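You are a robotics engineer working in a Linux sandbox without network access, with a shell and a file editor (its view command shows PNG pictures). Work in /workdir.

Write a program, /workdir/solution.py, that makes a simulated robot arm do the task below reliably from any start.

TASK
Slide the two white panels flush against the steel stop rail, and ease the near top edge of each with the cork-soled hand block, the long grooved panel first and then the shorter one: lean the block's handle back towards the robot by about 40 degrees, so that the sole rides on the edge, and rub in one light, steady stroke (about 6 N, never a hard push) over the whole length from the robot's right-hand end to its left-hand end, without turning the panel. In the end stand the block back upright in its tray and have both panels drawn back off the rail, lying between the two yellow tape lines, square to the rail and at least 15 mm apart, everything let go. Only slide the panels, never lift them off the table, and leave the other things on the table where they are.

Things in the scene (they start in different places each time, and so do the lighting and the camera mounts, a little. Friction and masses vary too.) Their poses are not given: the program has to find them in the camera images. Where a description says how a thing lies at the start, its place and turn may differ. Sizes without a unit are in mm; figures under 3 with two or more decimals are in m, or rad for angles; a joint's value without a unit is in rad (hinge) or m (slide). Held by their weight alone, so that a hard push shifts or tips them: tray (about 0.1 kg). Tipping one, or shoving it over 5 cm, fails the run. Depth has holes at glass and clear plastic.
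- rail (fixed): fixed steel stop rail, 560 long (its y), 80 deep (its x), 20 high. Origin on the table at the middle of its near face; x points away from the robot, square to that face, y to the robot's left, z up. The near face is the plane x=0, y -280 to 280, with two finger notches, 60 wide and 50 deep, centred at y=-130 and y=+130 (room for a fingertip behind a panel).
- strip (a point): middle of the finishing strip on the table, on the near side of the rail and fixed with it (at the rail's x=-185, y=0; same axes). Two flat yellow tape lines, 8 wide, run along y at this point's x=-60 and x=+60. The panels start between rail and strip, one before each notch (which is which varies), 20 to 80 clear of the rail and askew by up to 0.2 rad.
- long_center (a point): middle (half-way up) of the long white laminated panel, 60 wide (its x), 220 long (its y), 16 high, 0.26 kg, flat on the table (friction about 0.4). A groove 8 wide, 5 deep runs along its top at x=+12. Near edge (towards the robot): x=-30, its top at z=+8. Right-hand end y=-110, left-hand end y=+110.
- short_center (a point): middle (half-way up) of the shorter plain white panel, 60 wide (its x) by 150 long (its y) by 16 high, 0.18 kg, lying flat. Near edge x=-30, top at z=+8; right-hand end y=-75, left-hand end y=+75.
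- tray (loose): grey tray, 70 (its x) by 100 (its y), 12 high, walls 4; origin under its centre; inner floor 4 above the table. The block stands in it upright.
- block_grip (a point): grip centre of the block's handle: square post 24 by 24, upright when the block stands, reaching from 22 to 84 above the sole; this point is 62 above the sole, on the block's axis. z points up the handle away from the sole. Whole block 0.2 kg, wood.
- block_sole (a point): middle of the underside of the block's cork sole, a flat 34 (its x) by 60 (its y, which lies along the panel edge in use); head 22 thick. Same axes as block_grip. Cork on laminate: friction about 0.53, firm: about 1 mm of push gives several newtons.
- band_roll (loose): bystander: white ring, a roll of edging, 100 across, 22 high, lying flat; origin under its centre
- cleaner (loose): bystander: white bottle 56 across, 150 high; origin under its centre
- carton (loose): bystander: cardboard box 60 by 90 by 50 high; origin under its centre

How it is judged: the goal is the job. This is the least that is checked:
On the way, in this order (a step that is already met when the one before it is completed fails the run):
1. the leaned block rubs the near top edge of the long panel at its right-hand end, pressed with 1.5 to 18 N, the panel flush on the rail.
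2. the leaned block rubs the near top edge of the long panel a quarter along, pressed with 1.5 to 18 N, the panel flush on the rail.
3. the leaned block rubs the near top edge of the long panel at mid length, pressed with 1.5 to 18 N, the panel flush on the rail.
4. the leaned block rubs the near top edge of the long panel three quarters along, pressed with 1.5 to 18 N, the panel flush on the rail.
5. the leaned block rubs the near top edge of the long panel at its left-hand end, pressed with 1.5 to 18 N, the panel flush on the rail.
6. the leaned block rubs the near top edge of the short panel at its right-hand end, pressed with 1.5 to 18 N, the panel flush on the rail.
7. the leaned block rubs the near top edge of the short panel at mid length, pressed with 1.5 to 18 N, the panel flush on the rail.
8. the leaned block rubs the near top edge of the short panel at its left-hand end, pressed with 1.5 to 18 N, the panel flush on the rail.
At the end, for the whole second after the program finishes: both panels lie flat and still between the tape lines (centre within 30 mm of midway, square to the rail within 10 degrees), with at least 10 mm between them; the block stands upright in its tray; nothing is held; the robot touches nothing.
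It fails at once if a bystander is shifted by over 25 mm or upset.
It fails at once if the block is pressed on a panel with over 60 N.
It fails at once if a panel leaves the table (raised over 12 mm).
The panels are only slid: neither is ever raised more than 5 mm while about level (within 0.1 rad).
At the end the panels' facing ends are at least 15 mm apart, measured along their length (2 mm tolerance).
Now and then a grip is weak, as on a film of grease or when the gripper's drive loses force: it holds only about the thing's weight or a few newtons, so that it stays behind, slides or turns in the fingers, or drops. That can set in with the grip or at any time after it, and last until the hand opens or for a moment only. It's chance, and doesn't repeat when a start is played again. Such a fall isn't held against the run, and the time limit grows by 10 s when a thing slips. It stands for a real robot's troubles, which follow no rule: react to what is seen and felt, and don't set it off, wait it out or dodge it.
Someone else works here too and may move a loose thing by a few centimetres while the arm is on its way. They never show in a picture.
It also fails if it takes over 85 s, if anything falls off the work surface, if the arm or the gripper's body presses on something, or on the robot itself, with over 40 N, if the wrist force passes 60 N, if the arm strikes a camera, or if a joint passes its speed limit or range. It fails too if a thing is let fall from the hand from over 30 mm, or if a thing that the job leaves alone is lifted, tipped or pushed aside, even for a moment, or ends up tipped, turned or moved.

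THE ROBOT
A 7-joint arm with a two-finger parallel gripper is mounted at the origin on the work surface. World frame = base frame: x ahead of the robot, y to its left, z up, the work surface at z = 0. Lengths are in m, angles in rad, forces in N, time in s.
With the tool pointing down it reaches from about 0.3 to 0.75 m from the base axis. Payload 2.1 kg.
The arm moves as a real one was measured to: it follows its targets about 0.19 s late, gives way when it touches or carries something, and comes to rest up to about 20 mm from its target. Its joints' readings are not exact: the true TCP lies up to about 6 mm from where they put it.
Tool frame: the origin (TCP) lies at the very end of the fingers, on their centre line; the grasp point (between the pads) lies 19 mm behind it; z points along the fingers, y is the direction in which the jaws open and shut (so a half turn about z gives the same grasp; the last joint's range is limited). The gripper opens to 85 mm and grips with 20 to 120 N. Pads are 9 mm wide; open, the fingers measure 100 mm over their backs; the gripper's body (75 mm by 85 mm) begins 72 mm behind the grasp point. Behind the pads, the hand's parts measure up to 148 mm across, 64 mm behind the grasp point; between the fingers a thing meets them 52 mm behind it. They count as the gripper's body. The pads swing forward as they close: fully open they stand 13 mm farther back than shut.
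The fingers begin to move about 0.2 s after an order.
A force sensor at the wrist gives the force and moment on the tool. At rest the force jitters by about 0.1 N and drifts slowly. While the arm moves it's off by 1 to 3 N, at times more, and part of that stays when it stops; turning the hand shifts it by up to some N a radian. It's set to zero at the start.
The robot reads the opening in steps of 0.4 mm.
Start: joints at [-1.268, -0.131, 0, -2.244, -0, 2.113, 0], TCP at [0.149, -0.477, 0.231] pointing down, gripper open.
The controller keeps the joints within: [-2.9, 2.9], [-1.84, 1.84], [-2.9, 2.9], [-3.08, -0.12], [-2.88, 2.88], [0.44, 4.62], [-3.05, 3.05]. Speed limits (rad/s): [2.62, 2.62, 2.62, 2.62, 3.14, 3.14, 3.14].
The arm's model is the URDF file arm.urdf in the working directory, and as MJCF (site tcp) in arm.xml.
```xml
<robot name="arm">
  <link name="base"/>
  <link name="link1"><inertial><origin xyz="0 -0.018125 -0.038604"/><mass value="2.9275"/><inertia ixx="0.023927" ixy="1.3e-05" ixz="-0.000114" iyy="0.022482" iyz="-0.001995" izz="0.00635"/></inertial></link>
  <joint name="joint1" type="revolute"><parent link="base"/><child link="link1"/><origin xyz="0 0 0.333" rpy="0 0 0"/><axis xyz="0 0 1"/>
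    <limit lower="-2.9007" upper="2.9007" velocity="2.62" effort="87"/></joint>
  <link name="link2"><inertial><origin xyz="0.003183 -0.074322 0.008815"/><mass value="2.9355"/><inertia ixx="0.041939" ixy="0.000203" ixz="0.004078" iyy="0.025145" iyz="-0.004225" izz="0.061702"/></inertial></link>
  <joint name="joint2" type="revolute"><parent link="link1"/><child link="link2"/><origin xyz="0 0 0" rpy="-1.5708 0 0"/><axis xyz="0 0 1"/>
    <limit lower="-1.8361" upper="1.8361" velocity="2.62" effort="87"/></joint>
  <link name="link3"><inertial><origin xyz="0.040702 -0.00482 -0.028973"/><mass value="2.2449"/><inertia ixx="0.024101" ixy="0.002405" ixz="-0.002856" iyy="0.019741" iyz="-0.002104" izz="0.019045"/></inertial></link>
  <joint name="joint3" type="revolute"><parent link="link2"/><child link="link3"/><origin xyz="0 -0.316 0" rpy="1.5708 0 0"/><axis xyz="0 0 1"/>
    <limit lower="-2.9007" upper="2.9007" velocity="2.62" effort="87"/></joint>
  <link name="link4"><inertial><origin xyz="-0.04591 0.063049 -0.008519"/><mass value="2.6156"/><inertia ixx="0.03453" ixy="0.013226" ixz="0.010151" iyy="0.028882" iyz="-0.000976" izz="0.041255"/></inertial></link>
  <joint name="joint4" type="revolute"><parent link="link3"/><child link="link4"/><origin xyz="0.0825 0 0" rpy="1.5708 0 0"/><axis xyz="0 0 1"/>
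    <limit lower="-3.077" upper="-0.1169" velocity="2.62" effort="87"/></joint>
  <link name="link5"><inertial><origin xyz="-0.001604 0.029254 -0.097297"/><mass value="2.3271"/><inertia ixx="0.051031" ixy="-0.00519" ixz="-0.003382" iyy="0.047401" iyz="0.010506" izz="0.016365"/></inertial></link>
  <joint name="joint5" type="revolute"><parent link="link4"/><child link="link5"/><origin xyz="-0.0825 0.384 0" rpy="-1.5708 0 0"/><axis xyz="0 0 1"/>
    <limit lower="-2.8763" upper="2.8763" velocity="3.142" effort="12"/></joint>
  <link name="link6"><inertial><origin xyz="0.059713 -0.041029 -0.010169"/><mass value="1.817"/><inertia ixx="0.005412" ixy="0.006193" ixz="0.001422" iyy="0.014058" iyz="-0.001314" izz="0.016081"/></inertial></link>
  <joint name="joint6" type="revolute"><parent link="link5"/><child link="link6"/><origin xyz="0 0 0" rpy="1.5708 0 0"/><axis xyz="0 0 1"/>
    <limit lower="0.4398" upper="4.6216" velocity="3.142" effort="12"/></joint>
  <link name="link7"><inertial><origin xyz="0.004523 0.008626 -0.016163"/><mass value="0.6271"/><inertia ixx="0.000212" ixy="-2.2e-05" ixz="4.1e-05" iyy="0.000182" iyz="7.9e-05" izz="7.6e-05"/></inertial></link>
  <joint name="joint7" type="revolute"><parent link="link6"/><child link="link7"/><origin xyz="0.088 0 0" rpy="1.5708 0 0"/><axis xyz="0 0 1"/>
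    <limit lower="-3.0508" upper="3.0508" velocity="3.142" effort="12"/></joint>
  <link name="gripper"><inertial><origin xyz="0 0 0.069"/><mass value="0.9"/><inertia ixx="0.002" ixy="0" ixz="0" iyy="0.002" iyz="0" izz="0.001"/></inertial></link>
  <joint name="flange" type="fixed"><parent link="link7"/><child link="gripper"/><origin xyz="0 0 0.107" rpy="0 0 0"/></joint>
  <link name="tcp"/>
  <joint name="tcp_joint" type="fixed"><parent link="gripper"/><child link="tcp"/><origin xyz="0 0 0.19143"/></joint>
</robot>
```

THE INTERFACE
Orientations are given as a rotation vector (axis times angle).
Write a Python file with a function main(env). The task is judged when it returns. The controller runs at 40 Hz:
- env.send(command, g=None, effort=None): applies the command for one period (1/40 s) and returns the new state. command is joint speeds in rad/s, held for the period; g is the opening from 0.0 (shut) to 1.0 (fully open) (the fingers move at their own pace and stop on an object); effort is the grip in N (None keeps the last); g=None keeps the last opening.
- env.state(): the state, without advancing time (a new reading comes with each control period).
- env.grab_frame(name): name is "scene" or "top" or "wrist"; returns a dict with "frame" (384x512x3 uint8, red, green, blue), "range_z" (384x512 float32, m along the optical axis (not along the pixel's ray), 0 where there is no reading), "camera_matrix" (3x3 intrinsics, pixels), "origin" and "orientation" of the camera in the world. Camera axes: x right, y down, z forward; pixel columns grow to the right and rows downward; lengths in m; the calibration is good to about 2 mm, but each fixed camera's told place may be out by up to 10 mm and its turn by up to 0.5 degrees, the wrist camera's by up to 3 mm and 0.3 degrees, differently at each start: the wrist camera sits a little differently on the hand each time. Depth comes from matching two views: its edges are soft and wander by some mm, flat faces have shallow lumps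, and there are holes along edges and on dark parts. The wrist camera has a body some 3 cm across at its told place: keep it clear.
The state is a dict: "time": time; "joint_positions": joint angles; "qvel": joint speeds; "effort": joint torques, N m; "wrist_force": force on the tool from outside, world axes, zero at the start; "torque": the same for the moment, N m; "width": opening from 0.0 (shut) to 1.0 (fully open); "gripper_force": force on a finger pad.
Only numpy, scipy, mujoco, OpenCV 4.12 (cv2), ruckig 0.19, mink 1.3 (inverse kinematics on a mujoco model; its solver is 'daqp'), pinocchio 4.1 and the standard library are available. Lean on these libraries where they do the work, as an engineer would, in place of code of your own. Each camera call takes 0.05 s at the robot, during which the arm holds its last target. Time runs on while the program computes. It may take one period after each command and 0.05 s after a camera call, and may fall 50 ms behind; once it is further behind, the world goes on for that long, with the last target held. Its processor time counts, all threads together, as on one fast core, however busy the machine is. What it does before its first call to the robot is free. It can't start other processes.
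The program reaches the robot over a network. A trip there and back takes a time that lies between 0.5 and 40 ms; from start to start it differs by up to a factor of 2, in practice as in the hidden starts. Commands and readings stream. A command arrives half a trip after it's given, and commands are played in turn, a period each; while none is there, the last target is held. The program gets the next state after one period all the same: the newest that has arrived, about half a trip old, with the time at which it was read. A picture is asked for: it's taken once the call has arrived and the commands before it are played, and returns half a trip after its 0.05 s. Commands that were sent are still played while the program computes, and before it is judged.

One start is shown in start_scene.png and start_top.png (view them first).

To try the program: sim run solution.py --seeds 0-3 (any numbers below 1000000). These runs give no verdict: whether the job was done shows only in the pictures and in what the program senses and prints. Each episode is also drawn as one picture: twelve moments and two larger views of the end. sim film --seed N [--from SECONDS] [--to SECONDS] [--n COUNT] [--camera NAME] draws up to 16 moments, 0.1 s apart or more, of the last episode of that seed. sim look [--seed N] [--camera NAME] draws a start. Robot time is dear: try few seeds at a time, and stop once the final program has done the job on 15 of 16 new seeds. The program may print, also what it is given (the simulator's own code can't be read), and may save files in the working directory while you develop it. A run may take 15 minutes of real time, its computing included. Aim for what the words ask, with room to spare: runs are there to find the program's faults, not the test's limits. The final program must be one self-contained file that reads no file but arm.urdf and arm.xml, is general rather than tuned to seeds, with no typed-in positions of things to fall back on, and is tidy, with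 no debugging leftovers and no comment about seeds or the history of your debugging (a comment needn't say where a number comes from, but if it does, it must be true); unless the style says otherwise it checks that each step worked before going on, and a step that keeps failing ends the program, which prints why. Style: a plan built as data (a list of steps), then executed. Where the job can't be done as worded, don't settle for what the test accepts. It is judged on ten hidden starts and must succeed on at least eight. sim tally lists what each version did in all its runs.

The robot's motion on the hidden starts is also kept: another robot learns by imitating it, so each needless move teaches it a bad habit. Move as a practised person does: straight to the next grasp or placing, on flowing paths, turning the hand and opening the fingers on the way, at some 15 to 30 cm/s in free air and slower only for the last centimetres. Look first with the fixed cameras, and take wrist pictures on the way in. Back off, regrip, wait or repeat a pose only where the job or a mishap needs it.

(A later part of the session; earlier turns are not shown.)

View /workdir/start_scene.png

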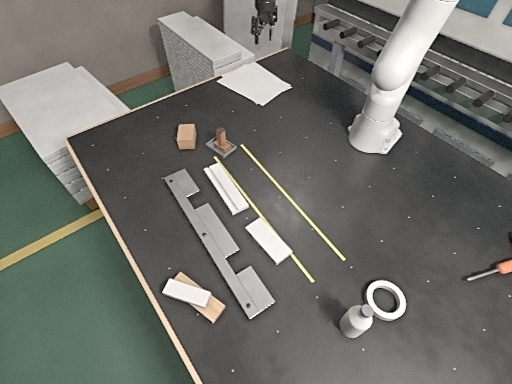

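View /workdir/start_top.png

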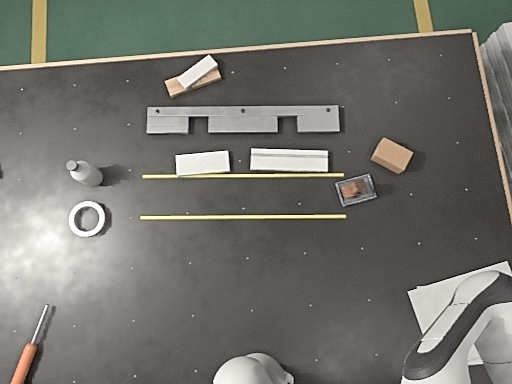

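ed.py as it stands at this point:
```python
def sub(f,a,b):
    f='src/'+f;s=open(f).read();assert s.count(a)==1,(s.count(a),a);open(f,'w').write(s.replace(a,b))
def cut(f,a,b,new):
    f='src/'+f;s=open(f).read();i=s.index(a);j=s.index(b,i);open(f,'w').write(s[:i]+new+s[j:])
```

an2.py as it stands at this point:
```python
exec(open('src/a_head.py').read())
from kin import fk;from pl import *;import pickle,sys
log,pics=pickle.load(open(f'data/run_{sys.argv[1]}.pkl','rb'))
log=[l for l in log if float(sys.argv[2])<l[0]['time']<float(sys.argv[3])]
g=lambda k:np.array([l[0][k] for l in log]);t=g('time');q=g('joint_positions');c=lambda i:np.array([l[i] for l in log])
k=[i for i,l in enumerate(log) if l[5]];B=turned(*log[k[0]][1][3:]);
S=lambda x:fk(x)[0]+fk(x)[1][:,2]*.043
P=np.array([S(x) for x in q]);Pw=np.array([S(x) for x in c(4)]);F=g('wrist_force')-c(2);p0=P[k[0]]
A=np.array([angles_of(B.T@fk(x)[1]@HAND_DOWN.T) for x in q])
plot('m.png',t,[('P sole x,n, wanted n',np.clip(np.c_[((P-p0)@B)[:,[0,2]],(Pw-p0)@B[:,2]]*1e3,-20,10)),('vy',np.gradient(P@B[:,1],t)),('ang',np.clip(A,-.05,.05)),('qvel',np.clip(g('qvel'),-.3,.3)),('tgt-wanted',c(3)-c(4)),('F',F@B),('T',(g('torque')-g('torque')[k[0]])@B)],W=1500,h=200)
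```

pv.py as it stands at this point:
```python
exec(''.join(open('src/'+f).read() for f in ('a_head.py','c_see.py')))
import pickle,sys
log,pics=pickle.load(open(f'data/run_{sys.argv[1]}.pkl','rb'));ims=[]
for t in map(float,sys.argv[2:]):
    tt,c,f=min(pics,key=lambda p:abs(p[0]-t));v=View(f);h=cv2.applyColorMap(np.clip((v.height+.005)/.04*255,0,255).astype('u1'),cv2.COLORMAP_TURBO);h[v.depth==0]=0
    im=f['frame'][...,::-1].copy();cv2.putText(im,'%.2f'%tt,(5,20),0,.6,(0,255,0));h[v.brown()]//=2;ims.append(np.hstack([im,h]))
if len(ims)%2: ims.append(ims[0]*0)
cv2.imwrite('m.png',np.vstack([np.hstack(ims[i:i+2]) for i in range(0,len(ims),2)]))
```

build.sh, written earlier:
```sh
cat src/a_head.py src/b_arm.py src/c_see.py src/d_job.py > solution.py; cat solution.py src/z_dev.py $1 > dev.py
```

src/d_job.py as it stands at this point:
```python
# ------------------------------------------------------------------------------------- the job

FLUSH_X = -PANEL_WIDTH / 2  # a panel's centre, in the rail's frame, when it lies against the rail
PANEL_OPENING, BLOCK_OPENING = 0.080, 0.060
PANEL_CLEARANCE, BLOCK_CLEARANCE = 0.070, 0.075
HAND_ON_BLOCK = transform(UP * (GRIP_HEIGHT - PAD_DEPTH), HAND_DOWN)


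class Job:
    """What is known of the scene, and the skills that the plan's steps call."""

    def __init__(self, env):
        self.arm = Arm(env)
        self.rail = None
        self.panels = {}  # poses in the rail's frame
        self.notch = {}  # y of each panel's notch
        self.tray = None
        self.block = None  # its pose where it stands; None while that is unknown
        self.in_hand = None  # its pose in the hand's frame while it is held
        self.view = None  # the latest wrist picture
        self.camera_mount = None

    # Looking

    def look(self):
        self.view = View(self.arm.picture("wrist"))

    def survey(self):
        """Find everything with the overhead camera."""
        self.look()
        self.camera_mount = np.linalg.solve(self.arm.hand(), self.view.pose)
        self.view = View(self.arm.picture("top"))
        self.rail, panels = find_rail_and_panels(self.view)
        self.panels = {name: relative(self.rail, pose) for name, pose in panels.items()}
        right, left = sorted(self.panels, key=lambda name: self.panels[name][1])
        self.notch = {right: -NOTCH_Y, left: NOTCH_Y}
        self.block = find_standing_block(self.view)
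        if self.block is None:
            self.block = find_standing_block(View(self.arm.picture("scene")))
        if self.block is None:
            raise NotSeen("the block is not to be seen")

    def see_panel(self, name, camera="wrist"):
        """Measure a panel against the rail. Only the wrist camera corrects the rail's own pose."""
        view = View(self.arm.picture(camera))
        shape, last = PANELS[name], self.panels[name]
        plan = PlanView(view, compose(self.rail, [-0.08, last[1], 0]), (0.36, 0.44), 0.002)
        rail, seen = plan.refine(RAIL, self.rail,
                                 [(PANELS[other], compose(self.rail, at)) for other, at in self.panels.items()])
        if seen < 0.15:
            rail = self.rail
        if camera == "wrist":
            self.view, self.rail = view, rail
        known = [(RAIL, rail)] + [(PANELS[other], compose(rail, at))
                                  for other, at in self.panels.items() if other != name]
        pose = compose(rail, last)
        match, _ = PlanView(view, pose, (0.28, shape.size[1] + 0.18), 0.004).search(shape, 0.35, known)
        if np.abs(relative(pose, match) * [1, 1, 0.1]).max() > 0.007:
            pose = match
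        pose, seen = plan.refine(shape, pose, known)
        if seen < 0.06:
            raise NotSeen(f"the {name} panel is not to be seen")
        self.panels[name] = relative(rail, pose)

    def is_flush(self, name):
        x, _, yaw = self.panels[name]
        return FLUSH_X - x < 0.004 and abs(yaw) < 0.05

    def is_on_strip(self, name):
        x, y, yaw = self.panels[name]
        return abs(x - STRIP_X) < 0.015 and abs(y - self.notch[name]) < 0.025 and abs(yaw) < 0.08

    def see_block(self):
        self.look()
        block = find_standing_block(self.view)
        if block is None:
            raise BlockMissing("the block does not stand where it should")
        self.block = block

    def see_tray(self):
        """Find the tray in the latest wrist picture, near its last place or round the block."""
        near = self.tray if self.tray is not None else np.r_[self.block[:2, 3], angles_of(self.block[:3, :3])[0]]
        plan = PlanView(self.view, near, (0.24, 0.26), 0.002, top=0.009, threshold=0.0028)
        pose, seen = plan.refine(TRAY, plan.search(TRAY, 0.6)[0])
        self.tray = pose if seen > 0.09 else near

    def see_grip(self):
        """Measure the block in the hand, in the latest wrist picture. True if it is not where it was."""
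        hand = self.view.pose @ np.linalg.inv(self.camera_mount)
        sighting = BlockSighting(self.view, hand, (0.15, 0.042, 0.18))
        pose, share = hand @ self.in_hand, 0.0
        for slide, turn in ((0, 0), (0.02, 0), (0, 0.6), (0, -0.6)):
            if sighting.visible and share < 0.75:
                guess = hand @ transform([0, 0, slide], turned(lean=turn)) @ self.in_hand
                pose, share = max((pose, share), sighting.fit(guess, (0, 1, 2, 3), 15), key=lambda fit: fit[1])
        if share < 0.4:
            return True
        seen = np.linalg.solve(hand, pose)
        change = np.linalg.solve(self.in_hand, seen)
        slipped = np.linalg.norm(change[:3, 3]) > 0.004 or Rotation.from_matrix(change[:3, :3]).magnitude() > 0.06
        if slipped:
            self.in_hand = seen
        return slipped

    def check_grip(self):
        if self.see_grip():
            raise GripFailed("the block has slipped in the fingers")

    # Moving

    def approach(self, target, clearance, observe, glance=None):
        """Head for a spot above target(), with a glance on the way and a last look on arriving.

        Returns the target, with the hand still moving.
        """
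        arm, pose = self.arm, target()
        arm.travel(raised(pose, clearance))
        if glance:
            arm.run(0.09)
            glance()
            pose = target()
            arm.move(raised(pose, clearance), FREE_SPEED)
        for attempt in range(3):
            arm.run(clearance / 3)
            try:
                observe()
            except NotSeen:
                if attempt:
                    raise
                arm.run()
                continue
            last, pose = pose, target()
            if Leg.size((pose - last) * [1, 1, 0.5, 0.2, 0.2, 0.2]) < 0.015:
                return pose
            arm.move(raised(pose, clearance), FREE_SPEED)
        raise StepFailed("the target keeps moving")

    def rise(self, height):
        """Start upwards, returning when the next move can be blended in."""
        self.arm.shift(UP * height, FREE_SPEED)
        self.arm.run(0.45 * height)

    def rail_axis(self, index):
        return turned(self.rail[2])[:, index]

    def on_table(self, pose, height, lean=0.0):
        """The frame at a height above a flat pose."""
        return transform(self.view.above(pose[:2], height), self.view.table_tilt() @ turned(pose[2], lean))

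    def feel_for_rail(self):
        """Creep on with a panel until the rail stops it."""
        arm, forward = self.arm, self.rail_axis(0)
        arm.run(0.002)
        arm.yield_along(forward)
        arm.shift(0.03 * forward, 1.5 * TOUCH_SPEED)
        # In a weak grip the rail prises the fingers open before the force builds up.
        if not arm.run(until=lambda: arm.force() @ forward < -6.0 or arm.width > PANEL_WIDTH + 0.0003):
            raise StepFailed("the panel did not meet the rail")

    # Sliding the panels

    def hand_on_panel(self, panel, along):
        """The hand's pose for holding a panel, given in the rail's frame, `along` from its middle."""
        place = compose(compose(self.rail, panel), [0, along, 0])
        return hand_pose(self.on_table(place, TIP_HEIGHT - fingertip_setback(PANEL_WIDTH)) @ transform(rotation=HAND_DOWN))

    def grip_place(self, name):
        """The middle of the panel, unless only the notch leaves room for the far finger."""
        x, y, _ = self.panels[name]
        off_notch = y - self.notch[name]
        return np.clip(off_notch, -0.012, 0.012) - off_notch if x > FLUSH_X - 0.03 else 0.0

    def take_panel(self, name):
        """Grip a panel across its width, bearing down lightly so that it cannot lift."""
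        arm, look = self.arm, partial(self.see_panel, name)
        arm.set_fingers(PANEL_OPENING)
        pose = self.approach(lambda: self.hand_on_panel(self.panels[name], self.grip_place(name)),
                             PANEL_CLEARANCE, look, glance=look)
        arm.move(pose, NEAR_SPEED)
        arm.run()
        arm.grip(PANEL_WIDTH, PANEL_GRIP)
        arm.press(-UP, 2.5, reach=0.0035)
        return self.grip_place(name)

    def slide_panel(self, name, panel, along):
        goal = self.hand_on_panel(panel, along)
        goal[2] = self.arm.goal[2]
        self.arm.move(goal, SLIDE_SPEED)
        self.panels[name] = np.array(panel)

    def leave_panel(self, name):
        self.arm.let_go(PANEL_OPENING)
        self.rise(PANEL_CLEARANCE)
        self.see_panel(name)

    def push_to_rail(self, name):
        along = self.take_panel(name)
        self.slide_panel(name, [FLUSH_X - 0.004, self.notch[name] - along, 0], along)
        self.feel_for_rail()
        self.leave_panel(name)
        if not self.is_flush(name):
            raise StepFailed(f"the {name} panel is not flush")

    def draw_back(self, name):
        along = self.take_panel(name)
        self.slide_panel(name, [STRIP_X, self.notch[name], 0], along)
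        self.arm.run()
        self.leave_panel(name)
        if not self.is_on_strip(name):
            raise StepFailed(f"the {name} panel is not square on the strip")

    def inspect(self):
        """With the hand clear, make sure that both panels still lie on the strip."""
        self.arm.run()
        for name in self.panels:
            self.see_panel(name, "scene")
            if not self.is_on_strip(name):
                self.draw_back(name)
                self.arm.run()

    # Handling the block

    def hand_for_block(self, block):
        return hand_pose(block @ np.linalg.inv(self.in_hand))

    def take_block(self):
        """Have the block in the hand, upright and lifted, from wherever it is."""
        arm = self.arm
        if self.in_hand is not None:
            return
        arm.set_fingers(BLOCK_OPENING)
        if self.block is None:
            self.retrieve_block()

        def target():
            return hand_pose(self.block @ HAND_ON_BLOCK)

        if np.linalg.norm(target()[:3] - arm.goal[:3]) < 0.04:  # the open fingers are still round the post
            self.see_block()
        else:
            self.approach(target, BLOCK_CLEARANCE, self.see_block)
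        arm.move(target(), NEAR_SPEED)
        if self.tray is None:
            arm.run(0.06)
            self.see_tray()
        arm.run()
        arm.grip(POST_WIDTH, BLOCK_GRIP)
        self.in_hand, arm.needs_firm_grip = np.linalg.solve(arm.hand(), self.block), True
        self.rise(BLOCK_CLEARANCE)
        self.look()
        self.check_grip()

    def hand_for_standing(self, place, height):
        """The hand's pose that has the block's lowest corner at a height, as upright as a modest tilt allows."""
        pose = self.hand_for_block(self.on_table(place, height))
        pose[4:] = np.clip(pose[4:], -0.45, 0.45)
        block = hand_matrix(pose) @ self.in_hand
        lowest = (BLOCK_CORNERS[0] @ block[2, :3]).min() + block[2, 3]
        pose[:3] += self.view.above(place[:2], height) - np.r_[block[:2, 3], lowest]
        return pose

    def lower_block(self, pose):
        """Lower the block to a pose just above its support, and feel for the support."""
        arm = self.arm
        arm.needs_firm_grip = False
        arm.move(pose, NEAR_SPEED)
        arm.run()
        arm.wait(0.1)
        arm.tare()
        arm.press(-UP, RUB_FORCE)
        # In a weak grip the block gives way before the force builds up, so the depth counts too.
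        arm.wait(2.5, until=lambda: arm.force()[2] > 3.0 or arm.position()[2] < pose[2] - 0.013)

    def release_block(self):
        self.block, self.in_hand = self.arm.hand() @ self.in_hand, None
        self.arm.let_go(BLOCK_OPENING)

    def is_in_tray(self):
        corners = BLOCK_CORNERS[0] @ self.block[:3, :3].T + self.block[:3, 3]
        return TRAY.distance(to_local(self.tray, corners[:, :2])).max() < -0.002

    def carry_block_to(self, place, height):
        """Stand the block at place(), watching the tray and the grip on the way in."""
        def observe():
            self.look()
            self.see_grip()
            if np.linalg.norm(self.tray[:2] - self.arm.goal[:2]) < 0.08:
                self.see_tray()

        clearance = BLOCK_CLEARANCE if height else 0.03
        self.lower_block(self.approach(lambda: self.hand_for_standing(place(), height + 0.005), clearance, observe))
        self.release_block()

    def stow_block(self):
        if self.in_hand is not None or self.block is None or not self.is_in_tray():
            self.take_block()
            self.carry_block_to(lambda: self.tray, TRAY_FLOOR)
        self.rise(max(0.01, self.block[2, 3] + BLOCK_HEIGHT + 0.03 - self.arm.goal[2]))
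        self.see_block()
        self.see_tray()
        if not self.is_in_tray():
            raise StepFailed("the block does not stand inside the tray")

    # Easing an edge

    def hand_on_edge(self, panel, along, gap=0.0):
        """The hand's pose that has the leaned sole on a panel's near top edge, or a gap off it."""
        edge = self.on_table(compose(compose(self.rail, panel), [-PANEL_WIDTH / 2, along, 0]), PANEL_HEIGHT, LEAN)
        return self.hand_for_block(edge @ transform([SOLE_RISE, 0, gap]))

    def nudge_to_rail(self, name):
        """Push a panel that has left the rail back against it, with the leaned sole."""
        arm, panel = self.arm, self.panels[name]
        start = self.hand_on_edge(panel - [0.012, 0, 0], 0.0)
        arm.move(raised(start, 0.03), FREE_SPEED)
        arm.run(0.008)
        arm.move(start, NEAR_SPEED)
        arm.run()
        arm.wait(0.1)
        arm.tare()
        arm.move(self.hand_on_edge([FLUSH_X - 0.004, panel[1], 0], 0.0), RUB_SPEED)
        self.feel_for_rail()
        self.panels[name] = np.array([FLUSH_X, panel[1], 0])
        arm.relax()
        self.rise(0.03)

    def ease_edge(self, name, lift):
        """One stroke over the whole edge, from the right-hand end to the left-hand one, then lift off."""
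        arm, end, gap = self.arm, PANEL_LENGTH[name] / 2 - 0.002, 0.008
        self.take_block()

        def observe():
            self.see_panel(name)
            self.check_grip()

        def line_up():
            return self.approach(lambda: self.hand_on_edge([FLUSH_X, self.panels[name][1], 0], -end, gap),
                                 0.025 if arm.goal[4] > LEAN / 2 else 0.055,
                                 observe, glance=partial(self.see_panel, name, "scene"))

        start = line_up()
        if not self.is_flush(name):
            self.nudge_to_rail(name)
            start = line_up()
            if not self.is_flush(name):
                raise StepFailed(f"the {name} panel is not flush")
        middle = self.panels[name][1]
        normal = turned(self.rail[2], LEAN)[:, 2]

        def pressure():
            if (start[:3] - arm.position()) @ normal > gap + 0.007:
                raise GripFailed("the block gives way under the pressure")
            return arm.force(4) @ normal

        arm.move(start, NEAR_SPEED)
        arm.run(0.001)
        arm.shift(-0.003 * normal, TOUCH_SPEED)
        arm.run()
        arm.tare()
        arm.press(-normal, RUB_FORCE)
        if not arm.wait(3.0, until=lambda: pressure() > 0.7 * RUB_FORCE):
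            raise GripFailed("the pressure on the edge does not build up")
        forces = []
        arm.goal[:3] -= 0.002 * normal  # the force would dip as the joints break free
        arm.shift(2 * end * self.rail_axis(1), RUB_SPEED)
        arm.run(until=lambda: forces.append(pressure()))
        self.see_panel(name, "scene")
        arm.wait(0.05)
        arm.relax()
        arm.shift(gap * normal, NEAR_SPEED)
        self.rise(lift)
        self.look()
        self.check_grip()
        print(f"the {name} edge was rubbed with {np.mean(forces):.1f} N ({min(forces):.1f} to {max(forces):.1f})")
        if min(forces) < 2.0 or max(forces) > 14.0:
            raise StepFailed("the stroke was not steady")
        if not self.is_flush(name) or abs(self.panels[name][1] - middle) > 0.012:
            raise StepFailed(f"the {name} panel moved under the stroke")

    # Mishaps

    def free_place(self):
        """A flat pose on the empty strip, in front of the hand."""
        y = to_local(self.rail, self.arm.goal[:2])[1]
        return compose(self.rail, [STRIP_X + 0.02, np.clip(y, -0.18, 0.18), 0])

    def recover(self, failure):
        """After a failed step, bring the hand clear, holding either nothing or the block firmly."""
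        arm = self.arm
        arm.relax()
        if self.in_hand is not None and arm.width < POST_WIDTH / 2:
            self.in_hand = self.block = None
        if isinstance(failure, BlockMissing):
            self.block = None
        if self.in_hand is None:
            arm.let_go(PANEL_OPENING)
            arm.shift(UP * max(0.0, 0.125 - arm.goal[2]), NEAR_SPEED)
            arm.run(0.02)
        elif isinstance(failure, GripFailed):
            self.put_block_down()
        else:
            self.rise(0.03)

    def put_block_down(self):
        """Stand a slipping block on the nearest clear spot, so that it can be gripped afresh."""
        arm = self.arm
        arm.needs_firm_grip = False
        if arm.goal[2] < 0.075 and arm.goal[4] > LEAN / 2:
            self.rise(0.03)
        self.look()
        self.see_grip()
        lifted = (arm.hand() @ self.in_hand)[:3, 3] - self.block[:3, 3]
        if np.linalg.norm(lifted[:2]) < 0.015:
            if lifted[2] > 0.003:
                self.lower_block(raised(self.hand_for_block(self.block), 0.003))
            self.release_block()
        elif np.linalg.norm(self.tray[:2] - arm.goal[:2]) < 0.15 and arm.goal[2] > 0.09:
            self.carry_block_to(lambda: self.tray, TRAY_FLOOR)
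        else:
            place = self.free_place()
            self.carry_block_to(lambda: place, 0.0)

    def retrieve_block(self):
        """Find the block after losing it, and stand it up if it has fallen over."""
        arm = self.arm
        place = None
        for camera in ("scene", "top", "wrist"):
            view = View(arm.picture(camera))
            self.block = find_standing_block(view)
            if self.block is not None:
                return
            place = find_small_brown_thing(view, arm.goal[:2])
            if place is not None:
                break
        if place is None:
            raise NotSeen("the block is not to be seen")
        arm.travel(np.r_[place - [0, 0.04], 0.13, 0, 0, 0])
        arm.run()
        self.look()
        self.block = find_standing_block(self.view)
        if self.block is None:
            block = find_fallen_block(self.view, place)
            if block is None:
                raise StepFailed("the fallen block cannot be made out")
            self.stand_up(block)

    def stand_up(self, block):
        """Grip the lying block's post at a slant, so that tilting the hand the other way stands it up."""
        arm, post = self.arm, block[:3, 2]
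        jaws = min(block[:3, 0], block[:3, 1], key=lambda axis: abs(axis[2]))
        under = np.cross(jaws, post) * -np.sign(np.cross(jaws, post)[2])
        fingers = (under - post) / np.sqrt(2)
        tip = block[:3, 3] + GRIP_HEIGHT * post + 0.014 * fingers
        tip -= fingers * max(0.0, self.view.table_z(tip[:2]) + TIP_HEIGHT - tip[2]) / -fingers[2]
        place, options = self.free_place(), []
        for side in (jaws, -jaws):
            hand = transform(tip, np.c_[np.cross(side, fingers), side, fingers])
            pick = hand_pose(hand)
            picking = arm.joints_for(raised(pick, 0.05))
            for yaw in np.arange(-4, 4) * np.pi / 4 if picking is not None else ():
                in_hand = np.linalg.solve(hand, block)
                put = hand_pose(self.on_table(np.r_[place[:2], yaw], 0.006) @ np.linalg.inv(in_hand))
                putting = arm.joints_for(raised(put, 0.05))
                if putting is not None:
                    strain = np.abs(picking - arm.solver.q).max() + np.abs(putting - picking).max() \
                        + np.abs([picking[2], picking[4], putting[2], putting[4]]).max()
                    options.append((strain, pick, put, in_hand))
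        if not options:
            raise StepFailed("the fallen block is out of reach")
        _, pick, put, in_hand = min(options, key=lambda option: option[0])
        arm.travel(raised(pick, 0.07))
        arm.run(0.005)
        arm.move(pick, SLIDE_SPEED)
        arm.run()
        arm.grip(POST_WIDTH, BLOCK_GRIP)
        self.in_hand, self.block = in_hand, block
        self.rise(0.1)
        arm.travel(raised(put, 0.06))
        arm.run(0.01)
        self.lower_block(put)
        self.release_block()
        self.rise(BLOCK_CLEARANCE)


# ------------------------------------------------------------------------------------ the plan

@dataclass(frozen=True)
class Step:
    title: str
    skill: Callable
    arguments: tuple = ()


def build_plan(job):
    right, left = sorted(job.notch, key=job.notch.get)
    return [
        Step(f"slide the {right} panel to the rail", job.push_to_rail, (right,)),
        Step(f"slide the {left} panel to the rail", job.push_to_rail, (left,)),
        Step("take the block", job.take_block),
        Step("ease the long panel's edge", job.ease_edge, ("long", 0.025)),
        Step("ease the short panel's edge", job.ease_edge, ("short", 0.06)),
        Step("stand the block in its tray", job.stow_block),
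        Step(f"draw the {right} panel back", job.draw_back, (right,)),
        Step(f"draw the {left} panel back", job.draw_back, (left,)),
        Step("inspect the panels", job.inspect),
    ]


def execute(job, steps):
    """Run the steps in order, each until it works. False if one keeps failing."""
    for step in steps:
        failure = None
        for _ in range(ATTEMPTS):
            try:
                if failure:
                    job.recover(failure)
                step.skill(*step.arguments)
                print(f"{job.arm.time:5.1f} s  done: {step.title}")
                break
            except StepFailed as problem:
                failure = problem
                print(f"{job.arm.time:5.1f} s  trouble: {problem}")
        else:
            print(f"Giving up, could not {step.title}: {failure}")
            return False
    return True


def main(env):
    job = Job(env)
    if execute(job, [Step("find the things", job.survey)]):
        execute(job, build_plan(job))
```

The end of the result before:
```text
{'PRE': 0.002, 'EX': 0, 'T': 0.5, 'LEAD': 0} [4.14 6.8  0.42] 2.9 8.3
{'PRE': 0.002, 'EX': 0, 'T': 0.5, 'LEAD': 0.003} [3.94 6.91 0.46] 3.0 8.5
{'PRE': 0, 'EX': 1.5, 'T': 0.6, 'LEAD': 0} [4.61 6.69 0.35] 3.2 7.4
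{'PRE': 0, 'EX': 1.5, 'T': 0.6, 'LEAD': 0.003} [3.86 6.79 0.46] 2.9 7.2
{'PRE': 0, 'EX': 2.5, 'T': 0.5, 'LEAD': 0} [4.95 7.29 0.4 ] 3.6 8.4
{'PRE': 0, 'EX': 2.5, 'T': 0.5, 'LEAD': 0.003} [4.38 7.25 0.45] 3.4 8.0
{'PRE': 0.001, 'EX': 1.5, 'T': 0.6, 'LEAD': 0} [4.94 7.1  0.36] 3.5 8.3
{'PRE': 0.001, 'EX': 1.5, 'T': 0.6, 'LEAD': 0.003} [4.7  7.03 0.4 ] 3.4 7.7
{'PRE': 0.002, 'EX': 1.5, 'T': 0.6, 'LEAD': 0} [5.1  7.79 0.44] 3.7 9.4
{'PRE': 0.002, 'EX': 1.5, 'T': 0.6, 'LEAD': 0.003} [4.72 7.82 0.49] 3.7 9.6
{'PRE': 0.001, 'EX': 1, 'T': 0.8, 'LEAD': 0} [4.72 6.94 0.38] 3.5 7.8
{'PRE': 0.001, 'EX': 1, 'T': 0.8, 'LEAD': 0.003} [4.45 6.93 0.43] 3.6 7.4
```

```bash
cd /workdir; python - <<'E'
from ed import *
cut('d_job.py',"        forces = []\n",'        self.see_panel(name, "scene")\n        arm.wait','''        forces = []
        arm.shift(2 * end * self.rail_axis(1), RUB_SPEED)
        arm.press(-normal, RUB_FORCE + 2.0)  # asked for only briefly: the force would dip as the joints break free
        arm.wait(0.6, until=lambda: forces.append(pressure()))
        arm.press(-normal, RUB_FORCE)
        arm.run(until=lambda: forces.append(pressure()))
''')
E
cat > src/fault.py <<'E'

FAULTS = eval(open('faults.txt').read())
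class Faulty:
    def __init__(s, env): s.e = env; s.kind = None; s.t0 = None; s.g = None; s.done = False; s.last = None
    def state(s): return s.fake(s.e.state())
    def grab_frame(s, n):
        f = s.e.grab_frame(n)
        if n == 'top' and s.kind is None: s.kind, s.delay = FAULTS.get('%05d' % (f['origin'][0] * 1e5), ('none', 0)); print('FAULT', s.kind, s.delay)
        return f
    def fake(s, st):
        s.last = st
        if s.g is not None and st['width'] > .2: st = dict(st, gripper_force=97.)
        return st
    def send(s, c, g, e):
        t = s.last['time']
        if s.t0 is None and s.last['gripper_force'] > 80: s.t0 = t
        if s.t0 and not s.done and t > s.t0 + s.delay:
            if s.kind == 'drop':
                g = .5
                if t > s.t0 + s.delay + .4: s.done = True
            if s.kind == 'grease':
                if g > 0: s.done = True; s.g = None
                else:
                    if s.g is None: s.g = .0228
                    s.g += np.clip((s.last['gripper_force'] - 2.) * 1.5e-6, -2e-6, 3e-5); g = s.g / .085
        return s.fake(s.e.send(c, g, e))
_m2 = main; _bp = build_plan
def main(env):
    global ENV
    ENV = Faulty(env); _m2(ENV)
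def build_plan(job):
    p = _bp(job)
    if ENV.kind == 'moved':
        def mess():
            for n in job.panels:
                a = job.take_panel(n); job.slide_panel(n, [-.06, job.notch[n] + ENV.delay, .12], a); job.arm.run(); job.leave_panel(n); job.panels[n] = np.array([-.03, job.notch[n], 0])
        p[:2] = [Step('mess', mess)]
    return p
E
echo "{'27366':('drop',4.5),'25121':('grease',5.0),'26614':('moved',.022),'27871':('drop',1.3)}" > faults.txt
sh build.sh src/fault.py; sim run dev.py --seeds 0-3
```

```text
seed 0: ran (55.16 s, 0.28 s of it while the program computed)
  peaks (forces smoothed over 0.04 s; joint_speed as a share of its limit): {'wrist_N': 8.09, 'joint_speed': 0.53}
  printed:
    FAULT drop 4.5
      0.1 s  done: find the things
      6.4 s  done: slide the long panel to the rail
     11.5 s  done: slide the short panel to the rail
     15.8 s  done: take the block
     19.9 s  trouble: the grip has gone weak
    the long edge was rubbed with 6.2 N (4.9 to 7.4)
     32.9 s  done: ease the long panel's edge
    the short edge was rubbed with 6.1 N (5.2 to 7.4)
     38.3 s  done: ease the short panel's edge
     42.7 s  done: stand the block in its tray
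     47.9 s  done: draw the long panel back
     53.2 s  done: draw the short panel back
     53.7 s  done: inspect the panels
    log 27366
seed 1: ran (65.28 s, 0.23 s of it while the program computed)
  peaks (forces smoothed over 0.04 s; joint_speed as a share of its limit): {'wrist_N': 7.85, 'joint_speed': 0.51}
  printed:
    FAULT grease 5.0
      0.1 s  done: find the things
      6.6 s  done: slide the long panel to the rail
     11.8 s  done: slide the short panel to the rail
     16.9 s  done: take the block
     24.1 s  trouble: the block gives way under the pressure
     29.8 s  trouble: the fingers closed to 29 mm, not 24 mm
    the long edge was rubbed with 6.1 N (5.2 to 8.2)
     41.3 s  done: ease the long panel's edge
    the short edge was rubbed with 5.9 N (2.1 to 8.3)
     47.0 s  done: ease the short panel's edge
     52.2 s  done: stand the block in its tray
     58.1 s  done: draw the long panel back
     63.4 s  done: draw the short panel back
     63.9 s  done: inspect the panels
    log 25121
seed 2: ran (60.93 s, 0.23 s of it while the program computed)
  peaks (forces smoothed over 0.04 s; joint_speed as a share of its limit): {'wrist_N': 8.48, 'joint_speed': 0.53}
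  printed:
    FAULT moved 0.022
      0.1 s  done: find the things
     10.7 s  done: mess
     15.5 s  done: take the block
     17.8 s  trouble: the grip has gone weak
    the long edge was rubbed with 6.0 N (3.8 to 7.5)
     33.6 s  done: ease the long panel's edge
    the short edge was rubbed with 6.1 N (5.1 to 8.4)
     43.0 s  done: ease the short panel's edge
     48.1 s  done: stand the block in its tray
     53.7 s  done: draw the long panel back
     59.0 s  done: draw the short panel back
     59.5 s  done: inspect the panels
    log 26614
seed 3: ran (24.34 s, 0.31 s of it while the program computed)
  peaks (forces smoothed over 0.04 s; joint_speed as a share of its limit): {'wrist_N': 7.8, 'joint_speed': 0.49}
  printed:
    FAULT drop 1.3
      0.1 s  done: find the things
      6.3 s  done: slide the long panel to the rail
     11.6 s  done: slide the short panel to the rail
     16.2 s  done: take the block
     17.2 s  trouble: the grip has gone weak
     17.8 s  trouble: the fingers have lost what they held
     20.8 s  trouble: the block does not stand where it should
     22.8 s  trouble: the fallen block is out of reach
    Giving up, could not ease the long panel's edge: the fallen block is out of reach
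    log 27871
seed 0 drawn, picture: /workdir/pics/film_25_0.png
seed 1 drawn, picture: /workdir/pics/film_25_1.png
seed 2 drawn, picture: /workdir/pics/film_25_2.png
seed 3 drawn, picture: /workdir/pics/film_25_3.png
4 run
```

```bash
cd /workdir; sim film --seed 3 --from 16.8 --to 23 --n 12; sed -n '8,30p' data/notes_27871.txt; echo; sed -n '11,24p' data/notes_25121.txt; echo; sed -n '11,22p' data/notes_27366.txt; python an2.py 25121 42 47; cp m.png m2.png; python pv.py 27871 20.8 22.7
```

View /workdir/m.png

View /workdir/m2.png

```text
picture: /workdir/pics/part_0_3.png
14.01 find_standing_block (array([ 502.338, -447.862,    3.191,   -0.286,   -0.01 ,   -0.004]), [0.95, 0.94]) ms 26
14.33 tray [ 0.5005 -0.4476 -0.1376] ms 14
16.23 grip False [ 0.041  0.68   0.371 -0.    -0.    -0.006] 0.9335548172757475 ms 11
17.23 grip False [-0.371  0.946  0.808 -0.    -0.    -0.003] 0.9735099337748344 ms 7
17.81 grip True [ -7.162   7.329 -29.376   0.     -0.      0.139] 0.0622568093385214 ms 37
18.63 grip True [ -7.162   7.329 -29.376   0.     -0.      0.139] 0.0622568093385214 ms 4
20.81 find_standing_block (None, [0.02, 0.06]) ms 0
21.56 find_standing_block (None, [0.02, 0.06]) ms 0
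22.83 find_standing_block (None, [0.02, 0.06]) ms 2
22.83 find_fallen_block (array([ 587.72 , -287.256,   17.612,   -0.154,    1.479,   -2.94 ]), [0.4, 0.92]) ms 163

16.87 grip False [-1.782 -0.287  0.477 -0.    -0.    -0.013] 0.9818840579710145 ms 12
18.14 panel scene long [-0.0316 -0.1281 -0.0054] rail [0.714  0.0217 0.1047] plane [-0.0095 -0.0002  0.0026] ms 35
18.52 panel wrist long [-0.0307 -0.1304 -0.0118] rail [0.7136 0.0247 0.1097] plane [-0.0081  0.0026  0.0003] ms 36
18.52 grip False [-1.954  0.475  0.509  0.    -0.    -0.002] 0.9383561643835616 ms 11
24.52 grip True [ -1.925 -12.85    8.116   0.     -0.     -0.145] 0.84375 ms 11
25.74 grip False [ 0.163  0.991 -0.301  0.    -0.     0.015] 0.8438538205980066 ms 7
27.32 find_standing_block (array([551.987, -13.444,  -2.592,  -0.435,  -0.006,  -0.007]), [0.65, 0.64]) ms 27
30.72 find_standing_block (array([549.148, -10.711,  -1.966,   0.029,  -0.009,  -0.004]), [0.76, 0.84]) ms 30
31.54 find_standing_block (array([548.762, -11.851,  -2.169,   0.022,  -0.008,  -0.004]), [0.84, 0.86]) ms 26
33.74 grip False [-1.485 -0.302  0.282  0.    -0.    -0.002] 0.8345070422535211 ms 8
34.77 panel scene long [-0.0315 -0.1298 -0.0021] rail [0.7136 0.0247 0.1097] plane [-0.0076 -0.005   0.0022] ms 31
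35.09 panel wrist long [-0.031  -0.1299 -0.0013] rail [0.7141 0.0241 0.1076] plane [-0.0082  0.0015  0.0002] ms 32
35.09 grip False [-2.436 -0.912  0.28   0.    -0.    -0.011] 0.9486301369863014 ms 11
40.92 panel scene long [-0.0314 -0.1279  0.0046] rail [0.7141 0.0241 0.1076] plane [-0.0082  0.0015  0.0002] ms 34

16.92 panel scene long [-0.0306 -0.1316  0.006 ] rail [ 0.6586 -0.0599 -0.1269] plane [-0.0112  0.0008  0.0044] ms 36
17.14 panel wrist long [-0.031  -0.1331  0.0041] rail [ 0.6622 -0.0564 -0.1324] plane [-0.0107  0.0027  0.005 ] ms 35
17.14 grip False [ 0.026  0.074 -0.204  0.    -0.    -0.007] 0.9214285714285714 ms 11
20.32 grip False [-2.664 -0.833 -0.649 -0.    -0.    -0.003] 0.7644927536231884 ms 10
21.52 grip True [-2.28   0.571  4.786 -0.    -0.     0.016] 0.7722419928825622 ms 20
23.47 find_standing_block (array([ 477.902, -212.756,    2.67 ,   -0.02 ,   -0.012,   -0.001]), [0.87, 0.87]) ms 22
25.47 grip False [ 0.671 -0.112 -3.2    0.    -0.     0.009] 0.9331103678929766 ms 11
26.57 panel scene long [-0.0312 -0.1334  0.0007] rail [ 0.6622 -0.0564 -0.1324] plane [-0.0112 -0.001   0.0048] ms 34
26.82 panel wrist long [-0.0305 -0.1334 -0.0011] rail [ 0.6604 -0.0565 -0.1243] plane [-0.0104  0.0027  0.0048] ms 30
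26.82 grip False [ 0.606 -1.183 -2.955  0.    -0.    -0.006] 0.8969072164948454 ms 11
32.45 panel scene long [-0.031  -0.1314 -0.0056] rail [ 0.6604 -0.0565 -0.1243] plane [-0.0104  0.0027  0.0048] ms 32
32.85 grip False [ 0.355 -0.464 -3.121 -0.    -0.     0.005] 0.9235880398671097 ms 10
```

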